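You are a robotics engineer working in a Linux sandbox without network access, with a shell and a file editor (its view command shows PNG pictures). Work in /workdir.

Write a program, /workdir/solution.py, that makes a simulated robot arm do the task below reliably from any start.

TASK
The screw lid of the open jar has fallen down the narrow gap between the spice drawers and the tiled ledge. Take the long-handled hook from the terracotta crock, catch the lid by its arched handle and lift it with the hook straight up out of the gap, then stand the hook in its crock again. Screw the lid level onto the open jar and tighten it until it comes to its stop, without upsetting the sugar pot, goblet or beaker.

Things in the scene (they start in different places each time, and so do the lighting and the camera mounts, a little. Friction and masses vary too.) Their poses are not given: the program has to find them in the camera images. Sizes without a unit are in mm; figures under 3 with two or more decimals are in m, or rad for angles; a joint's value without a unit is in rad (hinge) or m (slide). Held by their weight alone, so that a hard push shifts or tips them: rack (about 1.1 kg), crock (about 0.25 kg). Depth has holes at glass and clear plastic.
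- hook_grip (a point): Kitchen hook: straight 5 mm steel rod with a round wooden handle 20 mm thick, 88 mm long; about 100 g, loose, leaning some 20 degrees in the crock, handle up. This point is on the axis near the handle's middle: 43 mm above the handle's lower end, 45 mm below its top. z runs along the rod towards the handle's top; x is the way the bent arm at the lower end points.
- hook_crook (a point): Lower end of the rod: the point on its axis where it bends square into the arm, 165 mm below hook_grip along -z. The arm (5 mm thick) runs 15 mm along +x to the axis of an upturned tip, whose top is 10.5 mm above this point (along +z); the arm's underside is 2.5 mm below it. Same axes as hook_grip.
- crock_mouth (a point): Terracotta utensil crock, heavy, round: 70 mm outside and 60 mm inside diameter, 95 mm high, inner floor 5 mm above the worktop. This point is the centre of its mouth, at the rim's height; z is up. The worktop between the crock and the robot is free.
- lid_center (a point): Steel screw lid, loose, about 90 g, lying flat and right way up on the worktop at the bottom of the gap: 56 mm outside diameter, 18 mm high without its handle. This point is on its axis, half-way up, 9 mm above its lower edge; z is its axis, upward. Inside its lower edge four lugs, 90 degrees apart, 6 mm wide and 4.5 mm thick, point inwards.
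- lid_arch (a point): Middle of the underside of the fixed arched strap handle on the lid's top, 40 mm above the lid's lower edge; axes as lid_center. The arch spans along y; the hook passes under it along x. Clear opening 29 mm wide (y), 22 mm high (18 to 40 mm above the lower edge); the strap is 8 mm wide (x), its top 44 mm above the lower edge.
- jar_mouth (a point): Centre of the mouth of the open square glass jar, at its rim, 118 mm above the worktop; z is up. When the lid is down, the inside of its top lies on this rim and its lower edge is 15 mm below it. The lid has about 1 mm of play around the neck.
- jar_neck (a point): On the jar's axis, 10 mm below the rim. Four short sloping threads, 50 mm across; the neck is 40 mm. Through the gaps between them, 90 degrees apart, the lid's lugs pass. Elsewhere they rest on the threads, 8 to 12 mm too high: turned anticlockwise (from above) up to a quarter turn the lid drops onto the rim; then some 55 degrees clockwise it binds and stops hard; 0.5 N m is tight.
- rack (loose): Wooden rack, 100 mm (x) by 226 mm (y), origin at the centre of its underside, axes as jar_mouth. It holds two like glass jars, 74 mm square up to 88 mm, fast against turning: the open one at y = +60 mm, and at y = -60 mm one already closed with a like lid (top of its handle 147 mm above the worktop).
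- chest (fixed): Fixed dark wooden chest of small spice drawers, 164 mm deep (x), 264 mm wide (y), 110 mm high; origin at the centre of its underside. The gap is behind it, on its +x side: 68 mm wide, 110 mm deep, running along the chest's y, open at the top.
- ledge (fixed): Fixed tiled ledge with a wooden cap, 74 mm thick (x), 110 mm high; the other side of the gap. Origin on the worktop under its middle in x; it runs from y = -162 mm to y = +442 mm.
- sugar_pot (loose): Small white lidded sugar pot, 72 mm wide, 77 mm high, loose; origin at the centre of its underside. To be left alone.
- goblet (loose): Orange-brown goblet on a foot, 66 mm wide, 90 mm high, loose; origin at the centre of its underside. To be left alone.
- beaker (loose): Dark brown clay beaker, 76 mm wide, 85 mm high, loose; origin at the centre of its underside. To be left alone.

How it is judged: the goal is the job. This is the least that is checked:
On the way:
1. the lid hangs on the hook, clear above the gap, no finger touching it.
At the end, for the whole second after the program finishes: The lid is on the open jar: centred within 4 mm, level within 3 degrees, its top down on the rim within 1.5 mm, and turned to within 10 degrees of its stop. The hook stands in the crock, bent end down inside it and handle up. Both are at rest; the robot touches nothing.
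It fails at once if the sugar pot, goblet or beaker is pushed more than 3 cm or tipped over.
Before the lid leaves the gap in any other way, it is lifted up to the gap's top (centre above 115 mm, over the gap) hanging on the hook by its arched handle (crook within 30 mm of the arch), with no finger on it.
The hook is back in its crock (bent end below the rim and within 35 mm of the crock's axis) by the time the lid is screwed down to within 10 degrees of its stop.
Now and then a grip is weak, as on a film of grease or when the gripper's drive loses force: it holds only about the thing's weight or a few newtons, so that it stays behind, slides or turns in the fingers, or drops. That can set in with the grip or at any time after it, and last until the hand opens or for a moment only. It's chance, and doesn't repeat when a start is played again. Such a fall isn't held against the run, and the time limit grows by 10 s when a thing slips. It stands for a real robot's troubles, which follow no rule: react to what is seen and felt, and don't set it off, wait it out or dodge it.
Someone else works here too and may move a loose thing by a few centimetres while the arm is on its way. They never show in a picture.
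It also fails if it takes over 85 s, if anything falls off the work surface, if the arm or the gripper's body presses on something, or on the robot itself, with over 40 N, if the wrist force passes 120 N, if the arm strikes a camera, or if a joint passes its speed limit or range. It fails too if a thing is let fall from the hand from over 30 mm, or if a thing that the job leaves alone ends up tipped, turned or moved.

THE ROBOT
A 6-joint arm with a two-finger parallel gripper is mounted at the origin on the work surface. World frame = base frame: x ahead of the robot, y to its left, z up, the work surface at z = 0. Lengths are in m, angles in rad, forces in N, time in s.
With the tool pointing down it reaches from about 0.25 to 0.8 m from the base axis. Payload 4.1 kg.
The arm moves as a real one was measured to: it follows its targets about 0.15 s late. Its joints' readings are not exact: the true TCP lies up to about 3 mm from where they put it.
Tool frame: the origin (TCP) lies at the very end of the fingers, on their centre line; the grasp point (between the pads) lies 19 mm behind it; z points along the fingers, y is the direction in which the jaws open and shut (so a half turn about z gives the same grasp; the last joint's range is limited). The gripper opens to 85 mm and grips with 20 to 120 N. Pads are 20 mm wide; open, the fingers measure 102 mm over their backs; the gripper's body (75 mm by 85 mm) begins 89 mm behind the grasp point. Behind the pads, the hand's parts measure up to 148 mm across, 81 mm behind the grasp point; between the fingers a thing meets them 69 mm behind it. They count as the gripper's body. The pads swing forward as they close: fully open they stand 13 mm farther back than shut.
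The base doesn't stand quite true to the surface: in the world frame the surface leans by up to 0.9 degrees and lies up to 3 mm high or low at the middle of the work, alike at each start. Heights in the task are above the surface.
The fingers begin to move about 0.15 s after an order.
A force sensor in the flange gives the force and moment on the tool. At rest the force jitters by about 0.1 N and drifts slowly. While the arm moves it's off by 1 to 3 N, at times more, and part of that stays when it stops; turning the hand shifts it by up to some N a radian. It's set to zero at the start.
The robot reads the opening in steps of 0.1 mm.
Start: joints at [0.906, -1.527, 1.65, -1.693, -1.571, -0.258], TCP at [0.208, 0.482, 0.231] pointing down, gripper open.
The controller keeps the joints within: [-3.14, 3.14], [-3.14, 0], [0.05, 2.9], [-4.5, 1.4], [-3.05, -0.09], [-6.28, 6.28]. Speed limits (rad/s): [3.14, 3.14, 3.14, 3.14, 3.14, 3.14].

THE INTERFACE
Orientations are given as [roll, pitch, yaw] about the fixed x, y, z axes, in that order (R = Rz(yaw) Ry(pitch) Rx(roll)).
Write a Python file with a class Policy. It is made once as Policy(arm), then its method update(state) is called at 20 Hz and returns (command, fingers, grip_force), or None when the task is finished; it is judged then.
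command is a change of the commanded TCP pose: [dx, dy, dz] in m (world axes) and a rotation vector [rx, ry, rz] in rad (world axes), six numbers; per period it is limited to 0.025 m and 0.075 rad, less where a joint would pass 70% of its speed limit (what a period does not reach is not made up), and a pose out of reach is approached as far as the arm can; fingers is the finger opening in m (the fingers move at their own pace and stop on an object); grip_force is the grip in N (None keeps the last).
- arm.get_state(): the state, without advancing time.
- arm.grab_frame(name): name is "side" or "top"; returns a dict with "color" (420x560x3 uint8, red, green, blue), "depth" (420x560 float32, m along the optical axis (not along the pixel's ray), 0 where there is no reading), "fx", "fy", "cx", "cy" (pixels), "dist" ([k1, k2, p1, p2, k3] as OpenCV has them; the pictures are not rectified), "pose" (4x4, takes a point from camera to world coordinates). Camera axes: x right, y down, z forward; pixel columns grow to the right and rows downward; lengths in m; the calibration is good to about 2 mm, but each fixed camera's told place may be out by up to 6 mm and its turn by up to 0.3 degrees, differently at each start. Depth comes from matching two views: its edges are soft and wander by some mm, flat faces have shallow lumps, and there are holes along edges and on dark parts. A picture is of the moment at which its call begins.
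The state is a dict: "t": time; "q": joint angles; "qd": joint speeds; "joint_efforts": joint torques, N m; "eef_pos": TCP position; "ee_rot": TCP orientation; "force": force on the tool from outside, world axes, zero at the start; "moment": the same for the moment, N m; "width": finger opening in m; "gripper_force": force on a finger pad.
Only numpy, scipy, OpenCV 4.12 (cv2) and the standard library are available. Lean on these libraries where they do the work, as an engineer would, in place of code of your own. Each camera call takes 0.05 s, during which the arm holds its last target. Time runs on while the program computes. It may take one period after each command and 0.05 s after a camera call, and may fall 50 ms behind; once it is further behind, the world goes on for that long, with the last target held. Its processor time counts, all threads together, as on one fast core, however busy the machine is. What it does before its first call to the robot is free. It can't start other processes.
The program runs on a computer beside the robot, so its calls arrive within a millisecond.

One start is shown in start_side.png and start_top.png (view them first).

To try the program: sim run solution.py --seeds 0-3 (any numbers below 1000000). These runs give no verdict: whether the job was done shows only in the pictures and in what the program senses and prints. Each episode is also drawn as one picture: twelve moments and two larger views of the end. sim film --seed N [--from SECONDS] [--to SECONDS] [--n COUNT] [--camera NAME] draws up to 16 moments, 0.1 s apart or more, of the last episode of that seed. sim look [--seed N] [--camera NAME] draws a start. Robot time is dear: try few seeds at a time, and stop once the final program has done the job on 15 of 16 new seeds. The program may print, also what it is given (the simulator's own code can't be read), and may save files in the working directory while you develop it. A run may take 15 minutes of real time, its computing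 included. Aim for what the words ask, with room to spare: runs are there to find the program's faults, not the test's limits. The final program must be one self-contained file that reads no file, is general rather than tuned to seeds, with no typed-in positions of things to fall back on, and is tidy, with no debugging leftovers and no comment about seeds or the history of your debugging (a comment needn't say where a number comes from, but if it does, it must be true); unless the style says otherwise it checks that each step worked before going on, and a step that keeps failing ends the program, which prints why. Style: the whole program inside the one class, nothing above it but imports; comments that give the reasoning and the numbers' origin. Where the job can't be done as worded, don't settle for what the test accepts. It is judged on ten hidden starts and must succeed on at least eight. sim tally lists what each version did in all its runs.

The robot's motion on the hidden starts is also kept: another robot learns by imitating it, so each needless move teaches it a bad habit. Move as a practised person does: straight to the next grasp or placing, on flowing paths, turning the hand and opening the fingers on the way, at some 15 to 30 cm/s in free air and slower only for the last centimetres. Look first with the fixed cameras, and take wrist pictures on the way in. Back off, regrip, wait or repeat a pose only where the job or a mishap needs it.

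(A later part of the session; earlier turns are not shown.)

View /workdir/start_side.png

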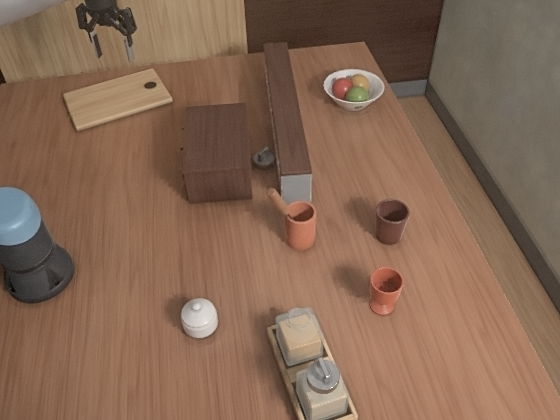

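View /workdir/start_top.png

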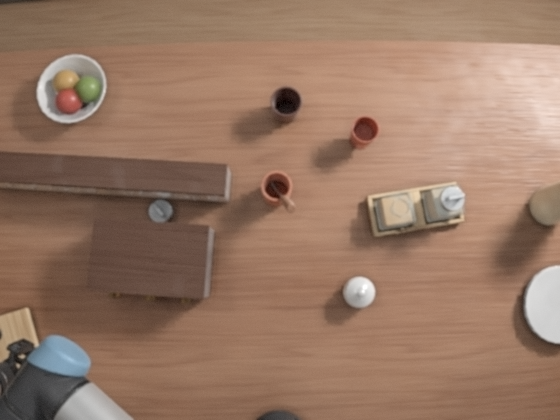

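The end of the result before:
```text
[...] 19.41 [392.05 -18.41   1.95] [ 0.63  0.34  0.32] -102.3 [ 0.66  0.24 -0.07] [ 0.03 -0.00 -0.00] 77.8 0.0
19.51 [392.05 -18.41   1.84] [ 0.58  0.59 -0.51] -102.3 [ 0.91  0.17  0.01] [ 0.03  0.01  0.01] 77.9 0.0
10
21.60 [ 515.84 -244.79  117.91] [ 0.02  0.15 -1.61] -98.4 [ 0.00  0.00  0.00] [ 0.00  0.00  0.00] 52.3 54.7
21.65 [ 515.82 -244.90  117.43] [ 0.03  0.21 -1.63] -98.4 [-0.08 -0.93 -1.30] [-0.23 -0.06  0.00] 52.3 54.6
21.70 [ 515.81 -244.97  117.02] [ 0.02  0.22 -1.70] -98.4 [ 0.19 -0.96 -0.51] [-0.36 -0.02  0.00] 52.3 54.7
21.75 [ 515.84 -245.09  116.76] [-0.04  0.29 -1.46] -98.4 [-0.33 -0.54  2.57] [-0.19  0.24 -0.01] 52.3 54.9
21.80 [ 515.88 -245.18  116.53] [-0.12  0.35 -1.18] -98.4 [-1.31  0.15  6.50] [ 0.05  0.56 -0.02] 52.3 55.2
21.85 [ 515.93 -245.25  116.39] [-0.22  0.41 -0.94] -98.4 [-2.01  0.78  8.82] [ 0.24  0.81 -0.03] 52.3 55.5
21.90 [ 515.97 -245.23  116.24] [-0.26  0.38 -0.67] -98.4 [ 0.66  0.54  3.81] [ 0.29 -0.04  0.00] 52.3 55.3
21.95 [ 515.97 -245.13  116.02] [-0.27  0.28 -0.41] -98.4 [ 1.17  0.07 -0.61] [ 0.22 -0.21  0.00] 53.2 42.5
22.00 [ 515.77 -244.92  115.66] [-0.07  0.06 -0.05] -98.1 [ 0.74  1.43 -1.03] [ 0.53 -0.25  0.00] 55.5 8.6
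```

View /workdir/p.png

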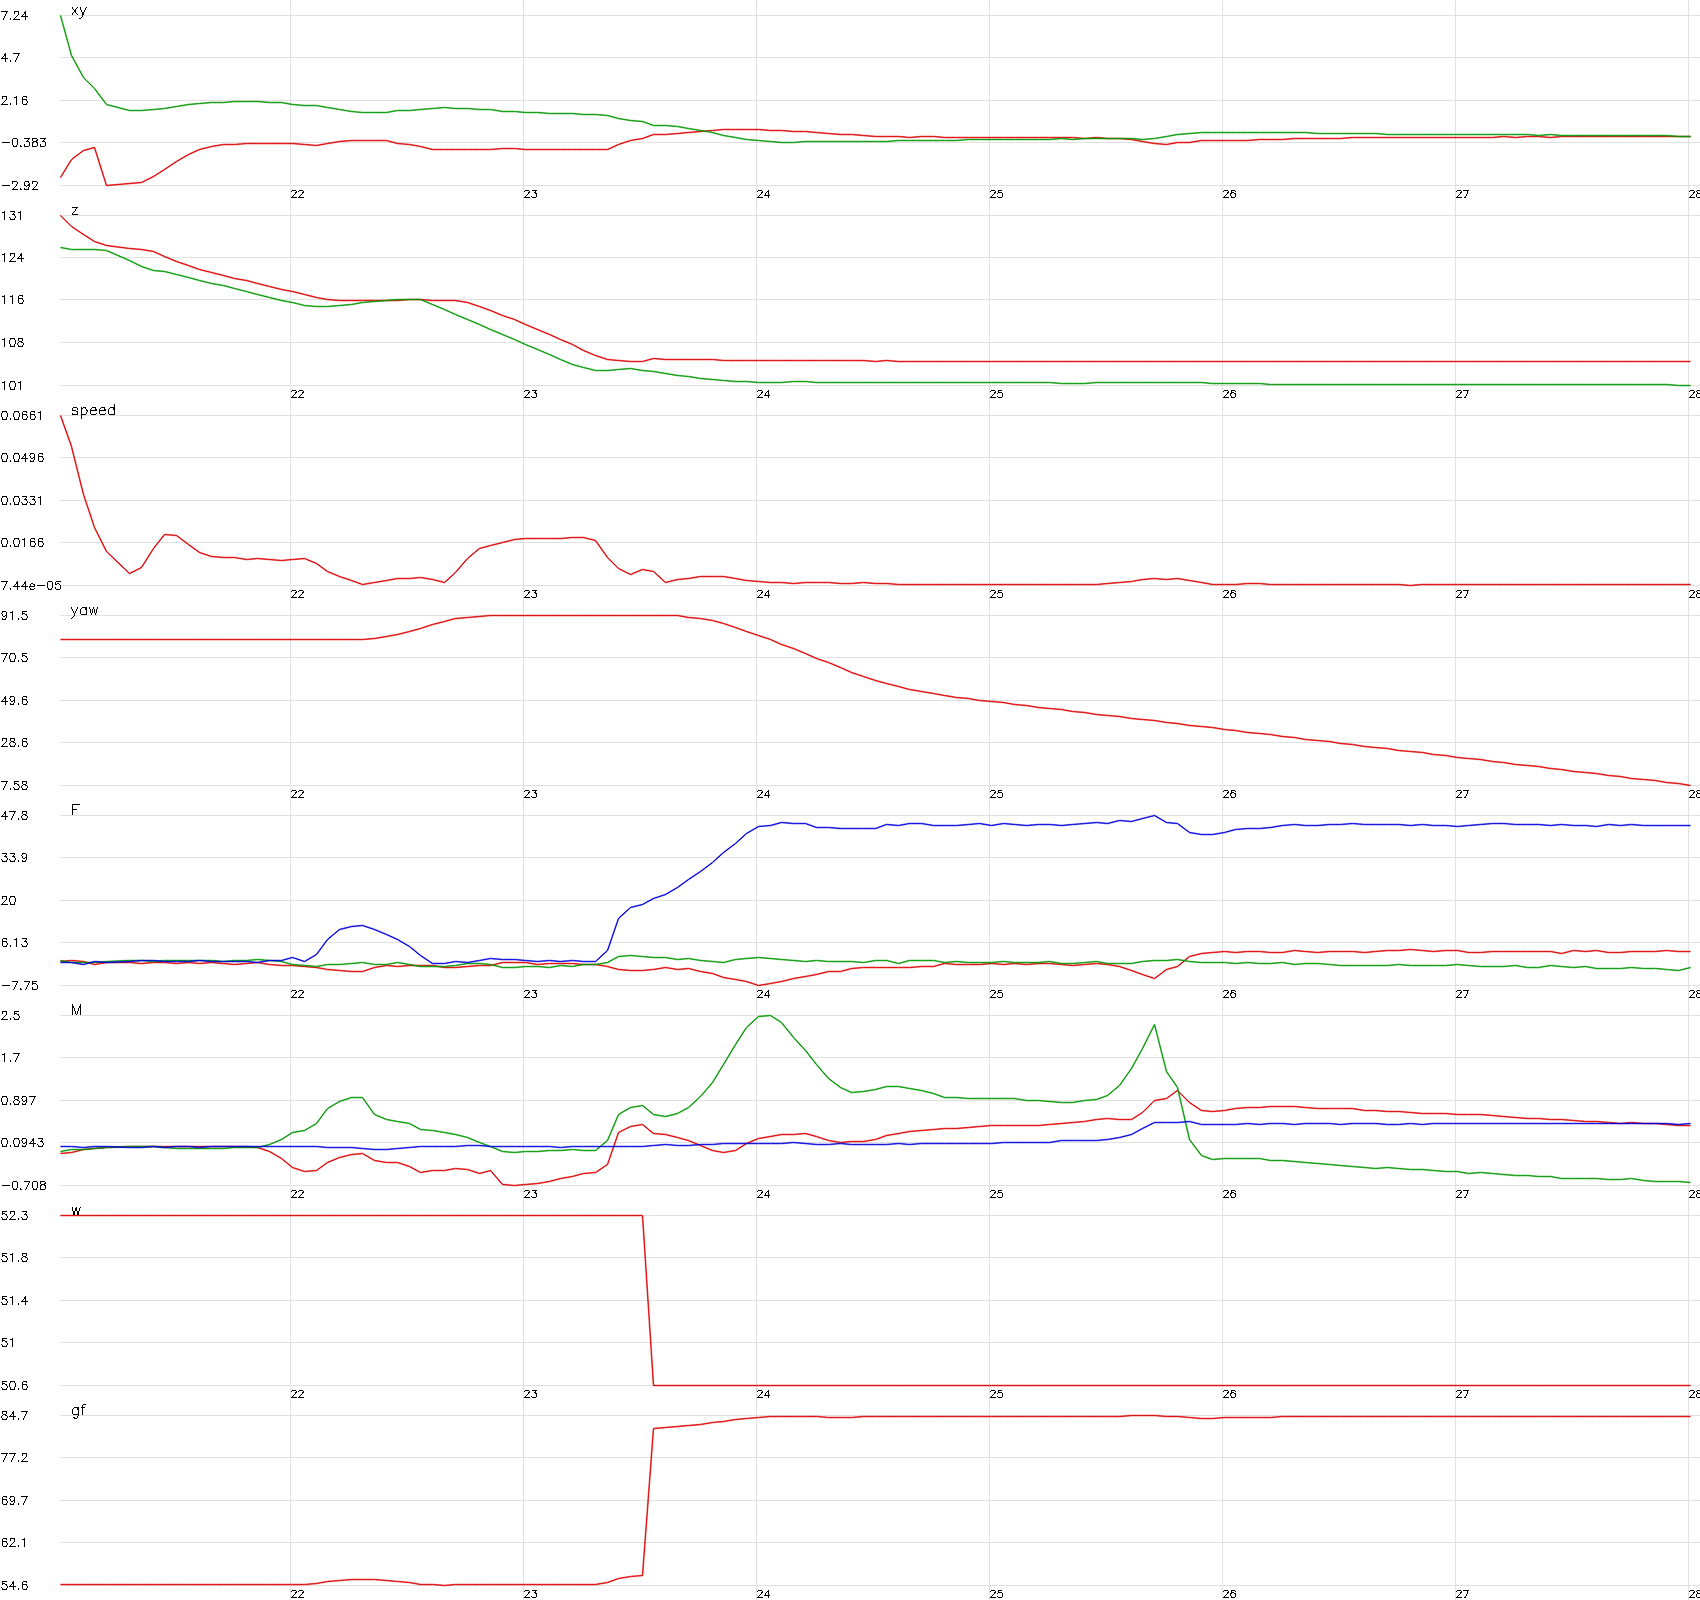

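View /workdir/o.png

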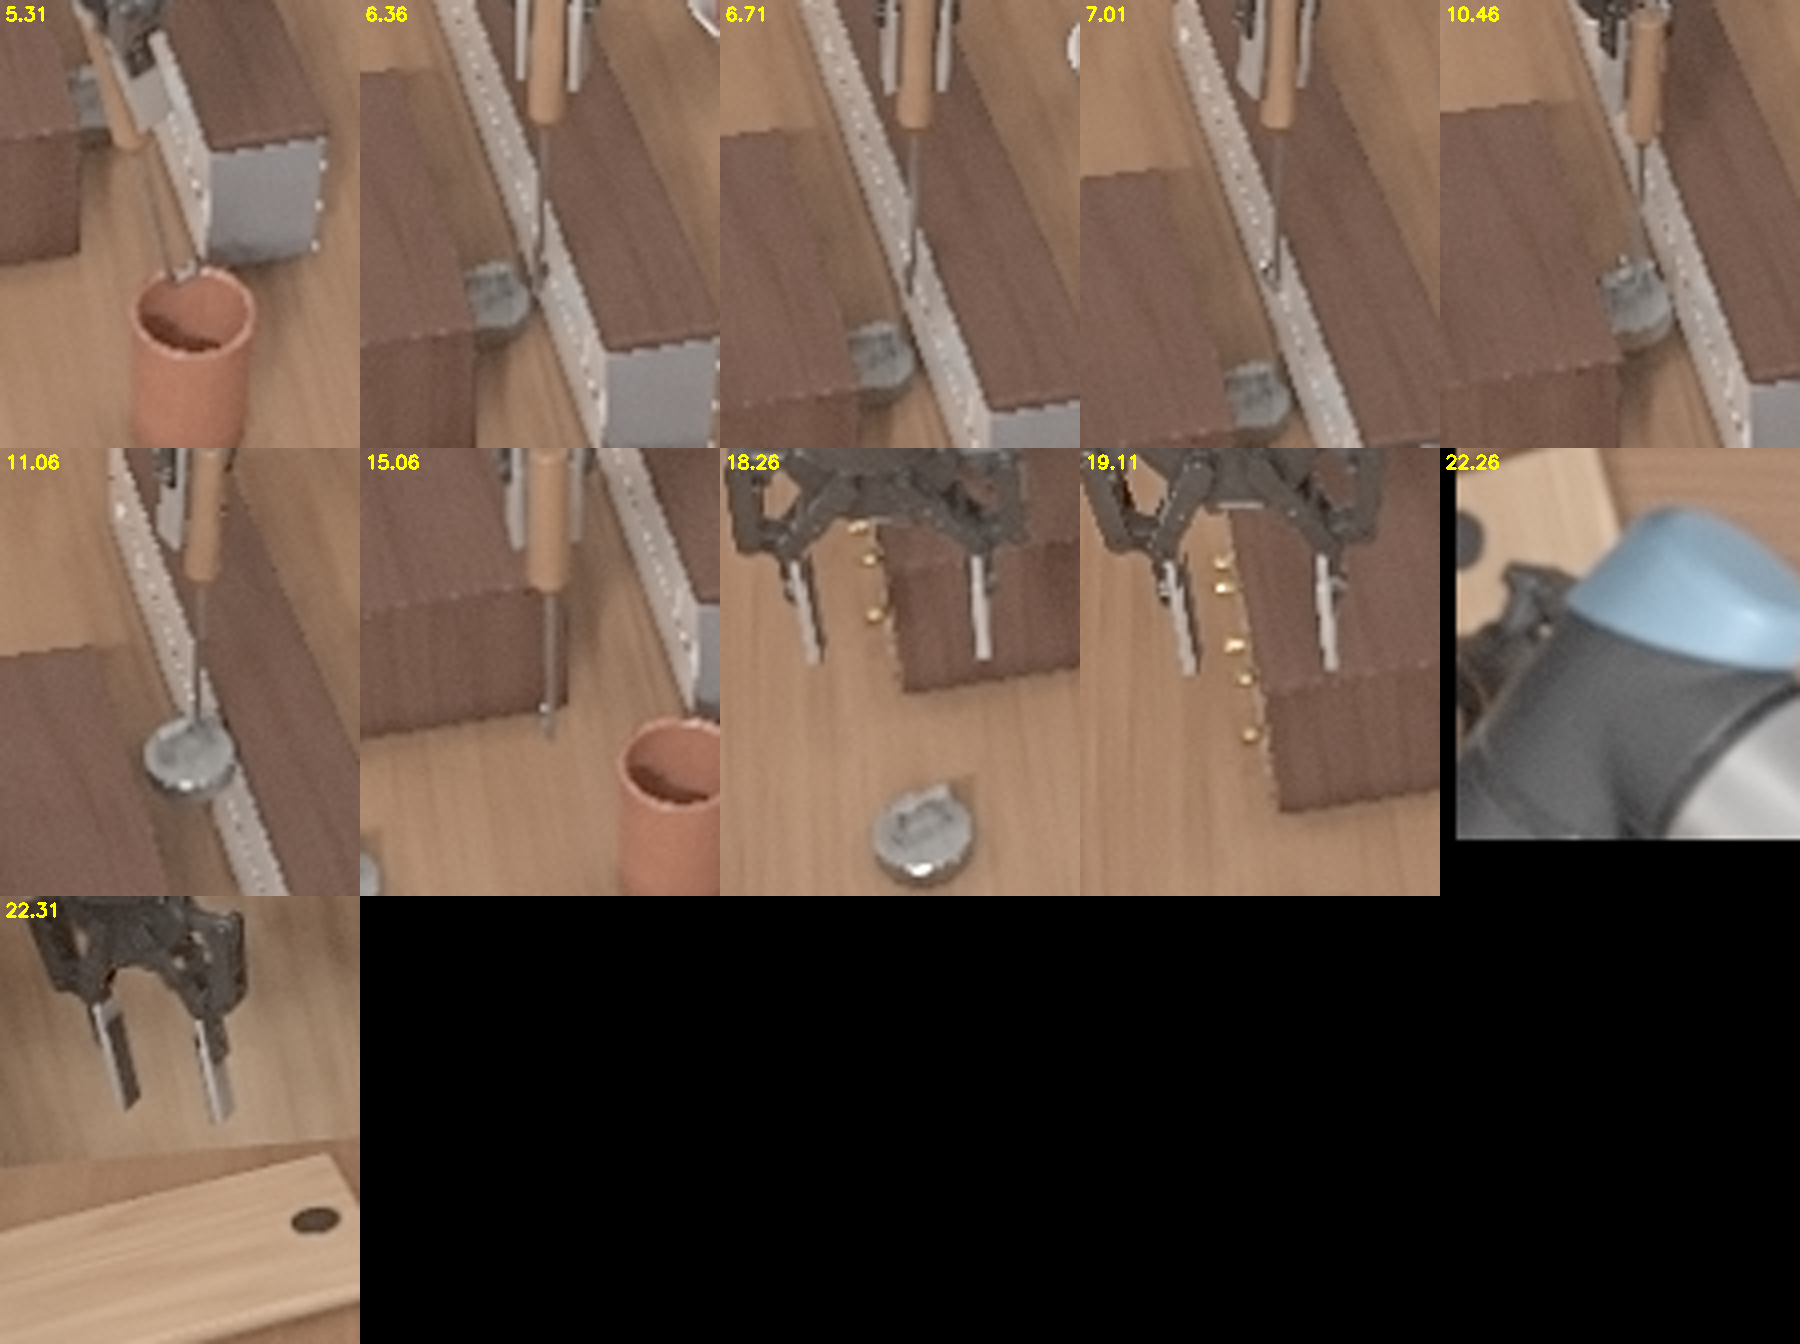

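```bash
cd /workdir; python3 tb.py 9 3.9 4.9; python3 tb.py 13 20.5 25 6 | awk '{print $1,$(NF-1),$NF}' | tr '\n' ';'; cat > v.py <<'E'
from u import *;from solution import Policy;from types import SimpleNamespace as NS
P=Policy(None);ims=[]
for k in (9,6,7,8,10,11,12,13,14,15,16,17):
    d=pickle.load(open('data/s%d.pkl'%k,'rb'));f=d['frames'][1];v=NS(camera=d['cameras']['side'])
    c=P.project(v,d['crook']+.13*d['axis']).astype(int)-40
    im=cv2.resize(f['color'][c[1]:c[1]+80,c[0]:c[0]+80,::-1],None,fx=5.5,fy=5.5,interpolation=cv2.INTER_CUBIC)
    for s in np.linspace(.09,.21,7): cv2.circle(im,tuple(((P.project(v,d['crook']+s*d['axis'])-c+.5)*5.5).astype(int).tolist()),2,(255,0,0),-1)
    ims.append(im);print(k,[n for n in d['notes'] if 'chest' in n or 'hook [' in n],[n for n in d['notes'] if 'hook seen' in n][3][15:45])
cv2.imwrite('o.png',np.vstack([np.hstack(ims[i:i+4]) for i in(0,4,8)]))
E
python3 v.py; ls -t pics | head -20 | grep _15
```

View /workdir/o.png

```bash
cd /workdir; cp $(ls -t pics/film_*_15.png | head -1) f.png
```

View /workdir/f.png

```text
3.91 [558.26 -36.25 138.40] [ 1.95  0.75 -4.47] 21.4 [ 0.00  0.00  0.00] [ 0.00  0.00  0.00] 55.0 0.0
3.96 [559.07 -35.86 136.23] [ 1.15  0.36 -2.30] 21.4 [ 0.46  0.80 -0.01] [ 0.01  0.01 -0.02] 55.0 0.0
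4.01 [559.57 -35.67 135.14] [ 0.64  0.17 -1.21] 21.4 [ 0.38  1.05  0.12] [ 0.01  0.02 -0.02] 55.0 0.0
4.06 [559.86 -35.58 134.52] [ 0.35  0.08 -0.59] 21.4 [ 0.40  1.26  0.43] [-0.00 -0.00 -0.03] 49.0 0.0
4.11 [560.02 -35.53 134.23] [ 0.19  0.03 -0.30] 21.4 [ 0.53  1.14 -0.08] [-0.01 -0.01 -0.03] 41.7 0.0
4.16 [560.12 -35.51 134.08] [ 0.09  0.01 -0.16] 21.4 [ 0.47  0.90  0.23] [-0.01  0.00 -0.01] 34.1 0.0
4.21 [560.16 -35.50 134.00] [ 0.05 -0.00 -0.08] 21.4 [ 0.20  1.25 -0.06] [-0.00 -0.01 -0.01] 26.6 0.0
4.26 [560.21 -35.56 134.00] [ 0.01  0.06 -0.07] 21.4 [ 0.41 -3.36  0.76] [-1.20 -0.26 -0.55] 19.3 18.0
4.31 [560.25 -35.48 134.04] [-0.03 -0.02 -0.11] 21.4 [-0.79  1.49  2.51] [ 0.27  0.14  0.11] 18.7 41.7
4.36 [560.25 -35.45 134.06] [-0.11 -0.08  0.76] 21.4 [-0.97  1.33  2.16] [ 0.26  0.14  0.11] 18.7 41.7
4.41 [560.25 -35.45 134.06] [-0.34 -0.17  3.42] 21.4 [-1.00  1.45  2.26] [ 0.25  0.13  0.11] 18.7 41.7
4.46 [560.18 -35.49 134.16] [-0.65 -0.28  7.65] 21.4 [ 0.29  1.83 -0.05] [ 0.18  0.05  0.07] 18.6 41.5
4.51 [560.01 -35.53 134.79] [-0.99 -0.43 12.90] 21.4 [ 0.75  1.16 -1.59] [-0.03  0.04 -0.01] 18.6 41.4
4.56 [559.75 -35.55 136.50] [-1.36 -0.66 18.44] 21.4 [ 0.59  0.89 -1.47] [-0.07  0.18 -0.01] 18.9 33.6
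4.61 [559.46 -35.63 139.59] [-1.79 -0.86 23.74] 21.4 [ 0.70  0.81 -2.06] [-0.07  0.12 -0.01] 19.1 26.3
4.66 [559.10 -35.80 144.15] [-2.24 -1.00 28.48] 21.4 [ 0.59  0.72 -2.33] [-0.06  0.13  0.00] 19.1 25.5
4.71 [558.64 -36.01 150.09] [-2.64 -1.12 32.44] 21.4 [ 1.36  0.74 -1.85] [-0.06  0.13 -0.01] 19.1 25.3
4.76 [558.10 -36.30 157.27] [-2.98 -1.18 35.47] 21.4 [ 1.32 -0.41 -2.10] [-0.05  0.13 -0.01] 19.1 25.3
4.81 [557.46 -36.62 165.48] [-3.23 -1.20 37.47] 21.4 [ 1.14  0.54 -2.16] [-0.06  0.12 -0.01] 19.1 25.3
4.86 [556.76 -36.97 174.53] [-3.38 -1.18 38.33] 21.4 [ 0.31  0.42 -2.40] [-0.06  0.15 -0.01] 18.6 43.2
20.50 77.9 0.0;20.80 72.0 0.0;21.10 53.8 25.9;21.40 53.8 26.4;21.70 54.1 22.8;22.00 54.1 22.8;22.35 54.1 22.8;22.65 54.1 22.8;22.95 54.1 22.8;23.30 54.1 22.8;23.60 54.1 22.8;23.90 54.1 22.7;24.20 54.1 22.5;24.50 54.1 22.4;24.80 54.1 23.2;9 [' 0.10 chest [0.47   0.2472 0.    ] [-0.0101 -0.005   0.    ]', ' 0.10 hook [-158.6369   23.6316] [0.0102 0.004  0.0075]']  [  0.4974  -4.7666 -14.7569] 
6 [' 0.10 chest [0.4569 0.2493 0.    ] [0.0036 0.0025 0.    ]', ' 0.10 hook [175.3963  21.5638] [ 0.0073 -0.0006  0.0075]']  [3.871  1.3155 1.7406] spin -
7 [' 0.10 chest [0.4565 0.2914 0.    ] [ 0.0005 -0.0001  0.    ]', ' 0.10 hook [-134.0689   24.2221] [0.0084 0.0087 0.0075]']  [-1.3479 -1.9361 -0.8971] spi
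8 [' 0.10 chest [0.4429 0.2936 0.    ] [-0.0008  0.0006  0.    ]', ' 0.10 hook [-166.361    25.1621] [0.0134 0.0033 0.0075]']  [-1.0458 -4.7406  1.9937] spi
10 [' 0.10 chest [0.4704 0.2394 0.    ] [-0.0053  0.001   0.    ]', ' 0.10 hook [-140.3262   23.9061] [0.0088 0.0073 0.0075]']  [-2.0502  0.284  -1.1692] spi
11 [' 0.10 chest [0.4325 0.2589 0.    ] [ 0.0054 -0.0023  0.    ]', ' 0.10 hook [-174.5384   20.1999] [0.0049 0.0005 0.0075]']  [ 0.3719 -4.105   8.1105] spi
12 [' 0.10 chest [0.4381 0.2971 0.    ] [-0.0037 -0.002   0.    ]', ' 0.10 hook [153.4614  22.6555] [ 0.0083 -0.0041  0.0075]']  [-0.2738 -2.5851 -4.6389] spi
13 [' 0.10 chest [0.4707 0.2858 0.    ] [ 0.0004 -0.0116  0.    ]', ' 0.10 hook [-178.791    19.8206] [0.0042 0.0001 0.0075]']  [ 1.7887 -1.1284  6.6922] spi
14 [' 0.10 chest [0.4645 0.2487 0.    ] [-0.0001 -0.0086  0.    ]', ' 0.10 hook [162.1871  23.0161] [ 0.0094 -0.003   0.0075]']  [-2.7348  0.6881  6.0865] spi
15 [' 0.10 chest [0.4601 0.2884 0.    ] [-0.0015  0.0039  0.    ]', ' 0.10 hook [-138.9829   22.24  ] [0.0064 0.0056 0.0075]']  [0.7888 1.3541 1.5338] spin -
16 [' 0.10 chest [0.4545 0.2494 0.    ] [ 0.0018 -0.0079  0.    ]', ' 0.10 hook [162.9661  24.2128] [ 0.0115 -0.0035  0.0075]']  [-1.2831 -2.9266 -0.2446] spi
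17 [' 0.10 chest [0.4633 0.233  0.    ] [-0.0007 -0.0072  0.    ]', ' 0.10 hook [151.7958  23.2166] [ 0.009  -0.0048  0.0075]']  [-4.5816  1.2131 -8.845 ] spi
film_34_15.png
```

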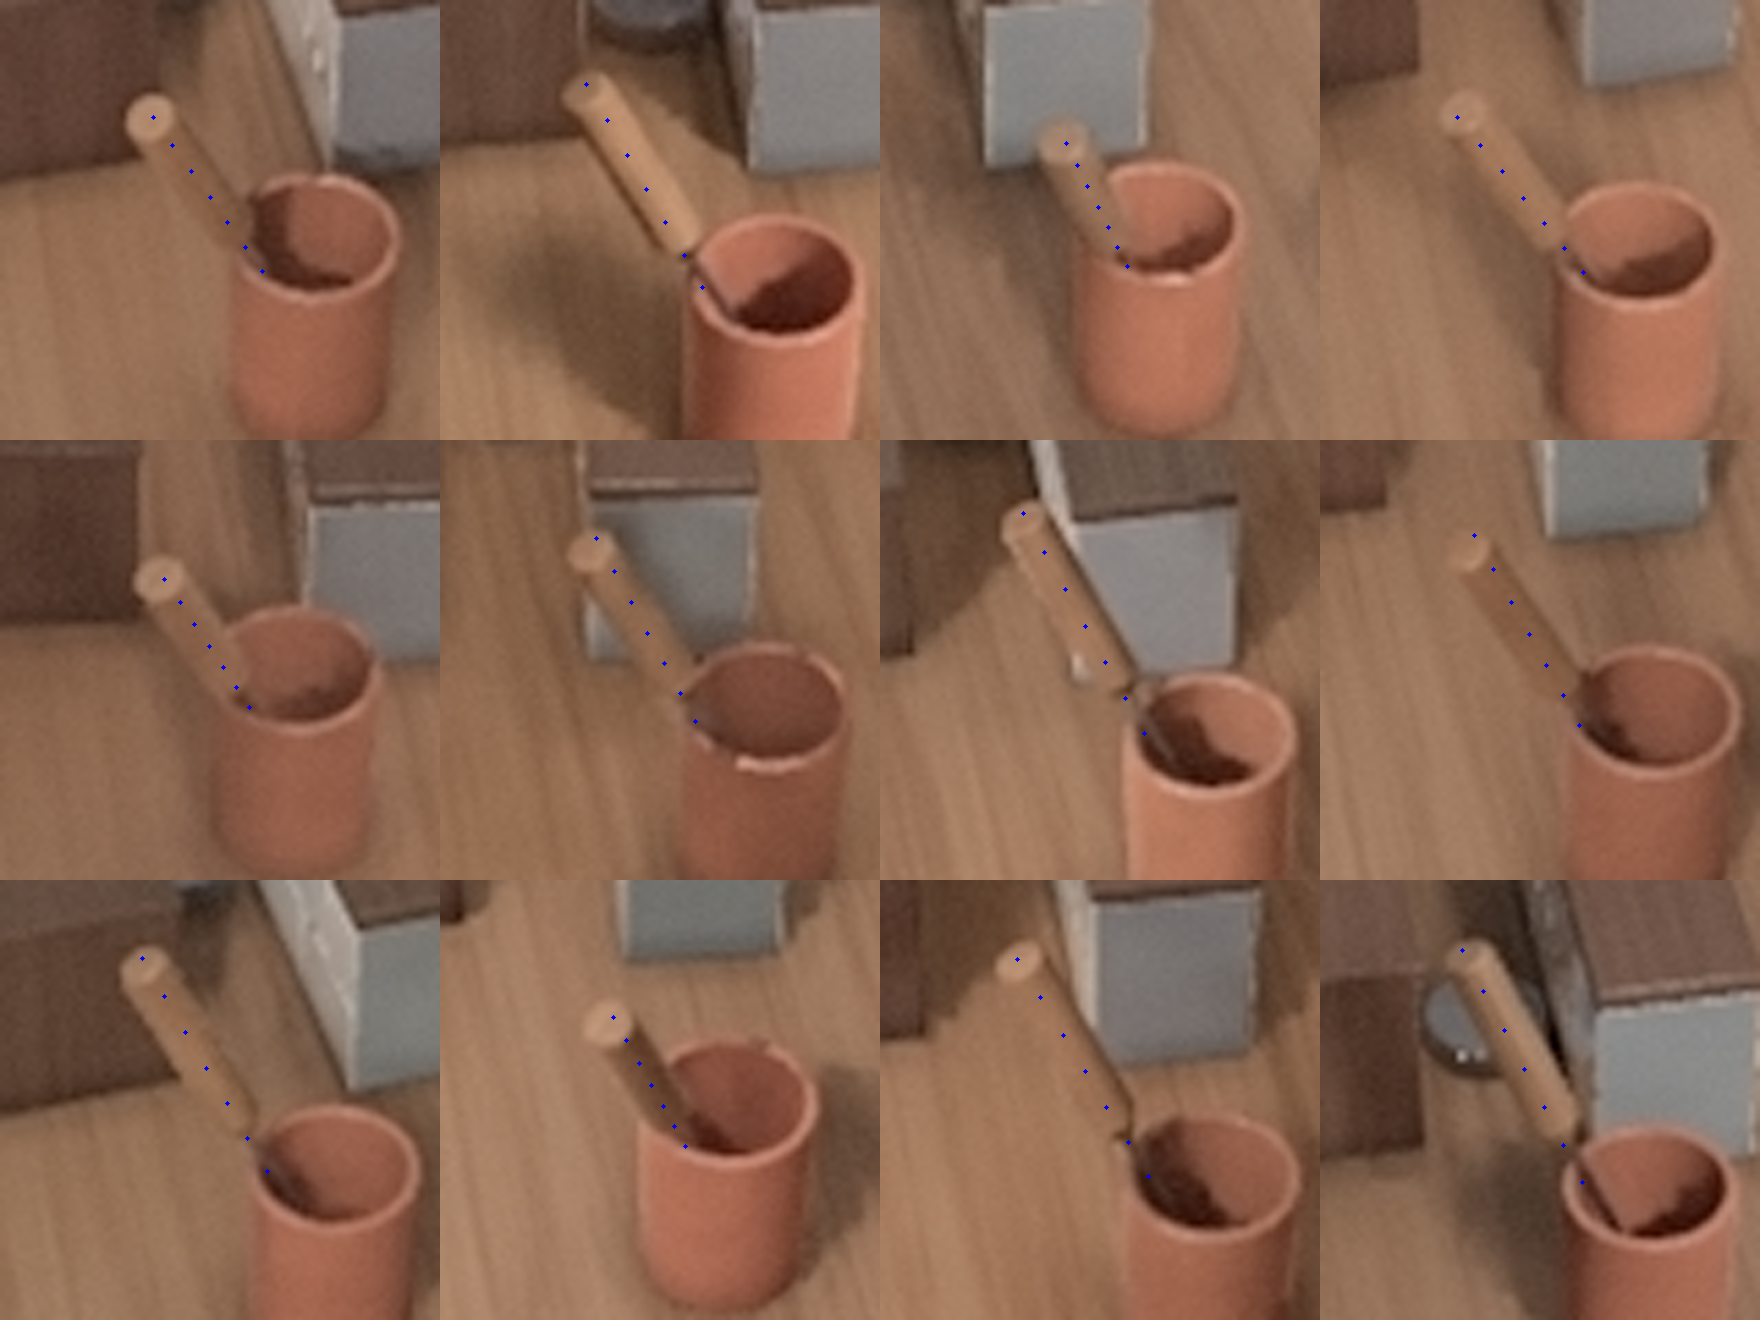

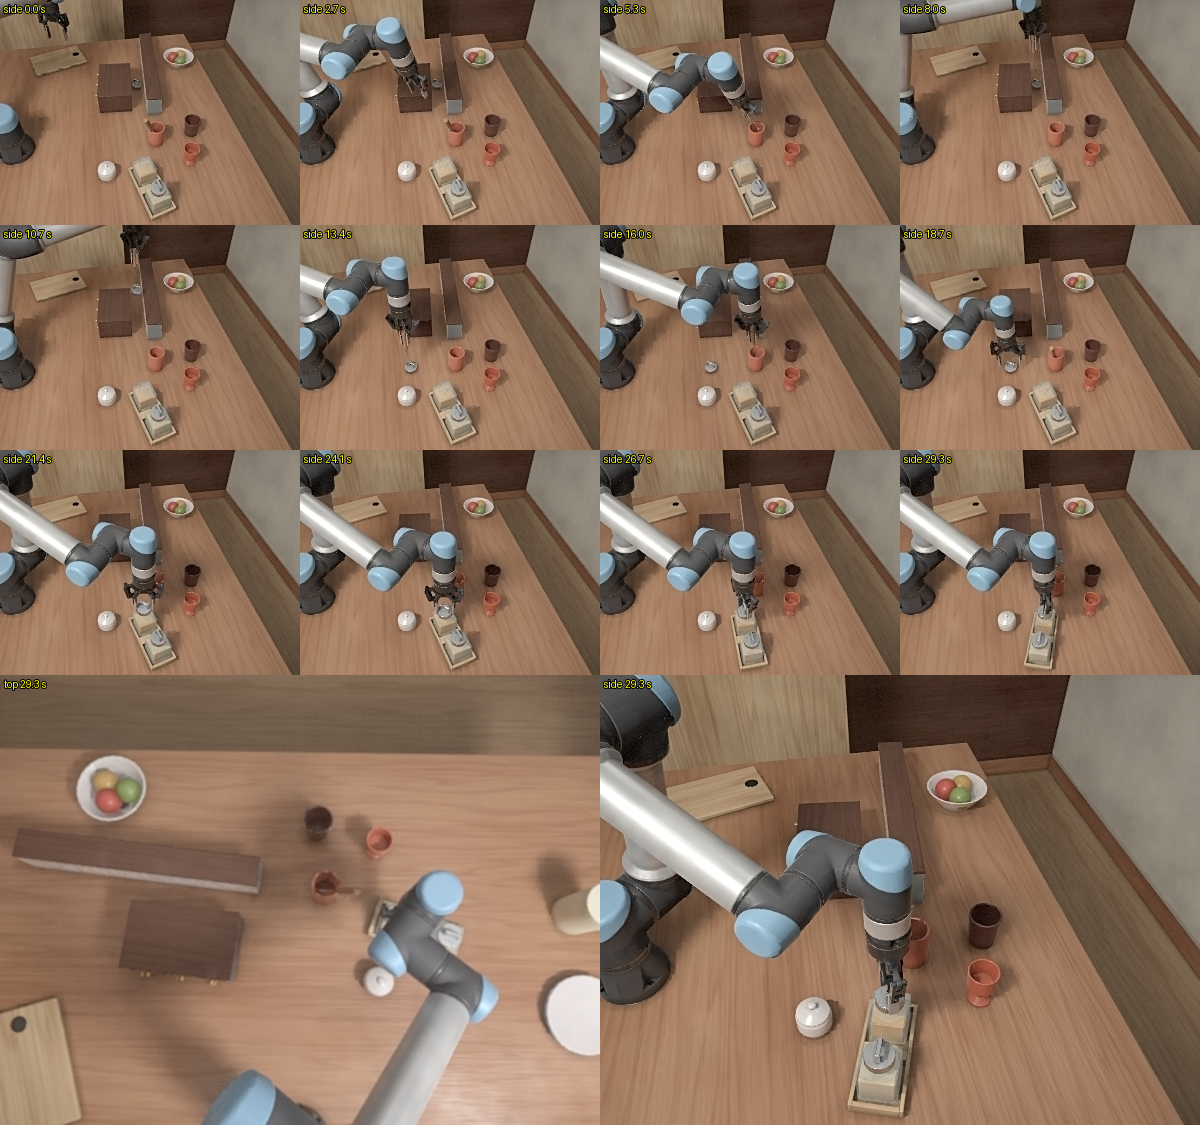

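```bash
cd /workdir; cat > v.py <<'E'
from u import *;from solution import Policy;from types import SimpleNamespace as NS
np.set_printoptions(precision=2,suppress=True,linewidth=220)
for k in (5,6,7,8,11,12,14,15,16,17):
    d=pickle.load(open('data/s%d.pkl'%k,'rb'));P=Policy(None);P.__dict__.update(d)
    t0=float([n for n in d['notes'] if 'STEP tighten' in n][0][:5]);L=[s for s in d['log'] if s['t']>=t0-.01]
    y=np.degrees(np.unwrap([s['ee_rot'][2] for s in L]));y=y[0]-y;m=np.array([s['moment'][2]-d['zero'][1][2] for s in L]);i=y.argmax()
    print(k,np.interp([10,20,30,35,40,42,44,46,48,50,52,54],y[:i+1],m[:i+1],right=np.nan),'max %.2f'%m.max(),end=' ')
    f=d['frames'][-1];v=NS(camera=d['cameras']['side'],color=f['color'],depth=f['depth'],xyz=None,p=f['p'],R=f['R']);r0,y0=P.rack,P.rack_yaw
    c=P.fit_lid_outline(v,r0+.103*P.UP);c2=P.fit_lid_outline(v,r0+.103*P.UP-.12*P.ray(y0+np.pi/2))
    ax=r0-.12*P.ray(y0+np.pi/2);top=P.points(v,ax,.026)[:,2];top=top[(top>.1)&(top<.15)]
    print('lid seen-rack',(c-r0)[:2]*1e3,'felt-rack',(P.lid-r0)[:2]*1e3,'closed',(c2-ax)[:2]*1e3,'%.1f'%(1e3*np.percentile(top,35)-18))
E
python3 v.py
```

```text
5 [0.06 0.08 0.07 0.07 0.1  0.12 0.13 0.14 0.16 0.24 0.55  nan] max 0.57 lid seen-rack [-1.65  0.72] felt-rack [-0.75 -1.39] closed [-1.64  1.66] 101.6
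6 [0.09 0.13 0.12 0.15 0.18 0.21 0.24 0.26 0.32 0.61  nan  nan] max 0.66 lid seen-rack [-1.22  0.64] felt-rack [-0.92 -2.13] closed [-1.39  2.04] 100.6
7 [0.09 0.08 0.07 0.09 0.13 0.15 0.19 0.2  0.22 0.36  nan  nan] max 0.65 lid seen-rack [-1.45  0.69] felt-rack [ 0.09 -2.22] closed [-0.79  1.8 ] 103.7
8 [0.1  0.15 0.16 0.15 0.18 0.21 0.24 0.24 0.27 0.34  nan  nan] max 0.64 lid seen-rack [-1.78 -0.55] felt-rack [-2.36 -0.33] closed [-1.14  1.85] 102.0
11 [0.12 0.13 0.12 0.15 0.19 0.21 0.24 0.26 0.31 0.58  nan  nan] max 0.75 lid seen-rack [-1.24  0.35] felt-rack [-1.38 -1.8 ] closed [-0.71  2.25] 102.7
12 [0.05 0.07 0.07 0.11 0.13 0.14 0.16 0.19 0.4  0.57  nan  nan] max 0.61 lid seen-rack [-1.44  0.29] felt-rack [-0.44 -2.06] closed [-2.34  1.34] 102.9
14 [0.06 0.07 0.09 0.11 0.15 0.17 0.19 0.21 0.4   nan  nan  nan] max 0.68 lid seen-rack [-1.65 -0.31] felt-rack [-1.3  -1.41] closed [-0.38  1.56] 102.6
15 [0.07 0.06 0.04 0.05 0.06 0.06 0.08 0.08 0.11 0.15 0.41 0.47] max 0.48 lid seen-rack [0.97 2.99] felt-rack [-114.96  195.76] closed [-0.01 -0.04] 103.5
16 [0.17 0.19 0.14 0.13 0.15 0.15 0.18 0.2  0.21 0.23 0.39  nan] max 0.76 lid seen-rack [-1.84  0.53] felt-rack [-1.34 -0.84] closed [-1.32  2.02] 102.4
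17 [0.05 0.08 0.09 0.1  0.16 0.15 0.19 0.2  0.25 0.44  nan  nan] max 0.73 lid seen-rack [-1.19 -0.14] felt-rack [-1.12 -1.49] closed [-0.71  0.38] 102.4
```

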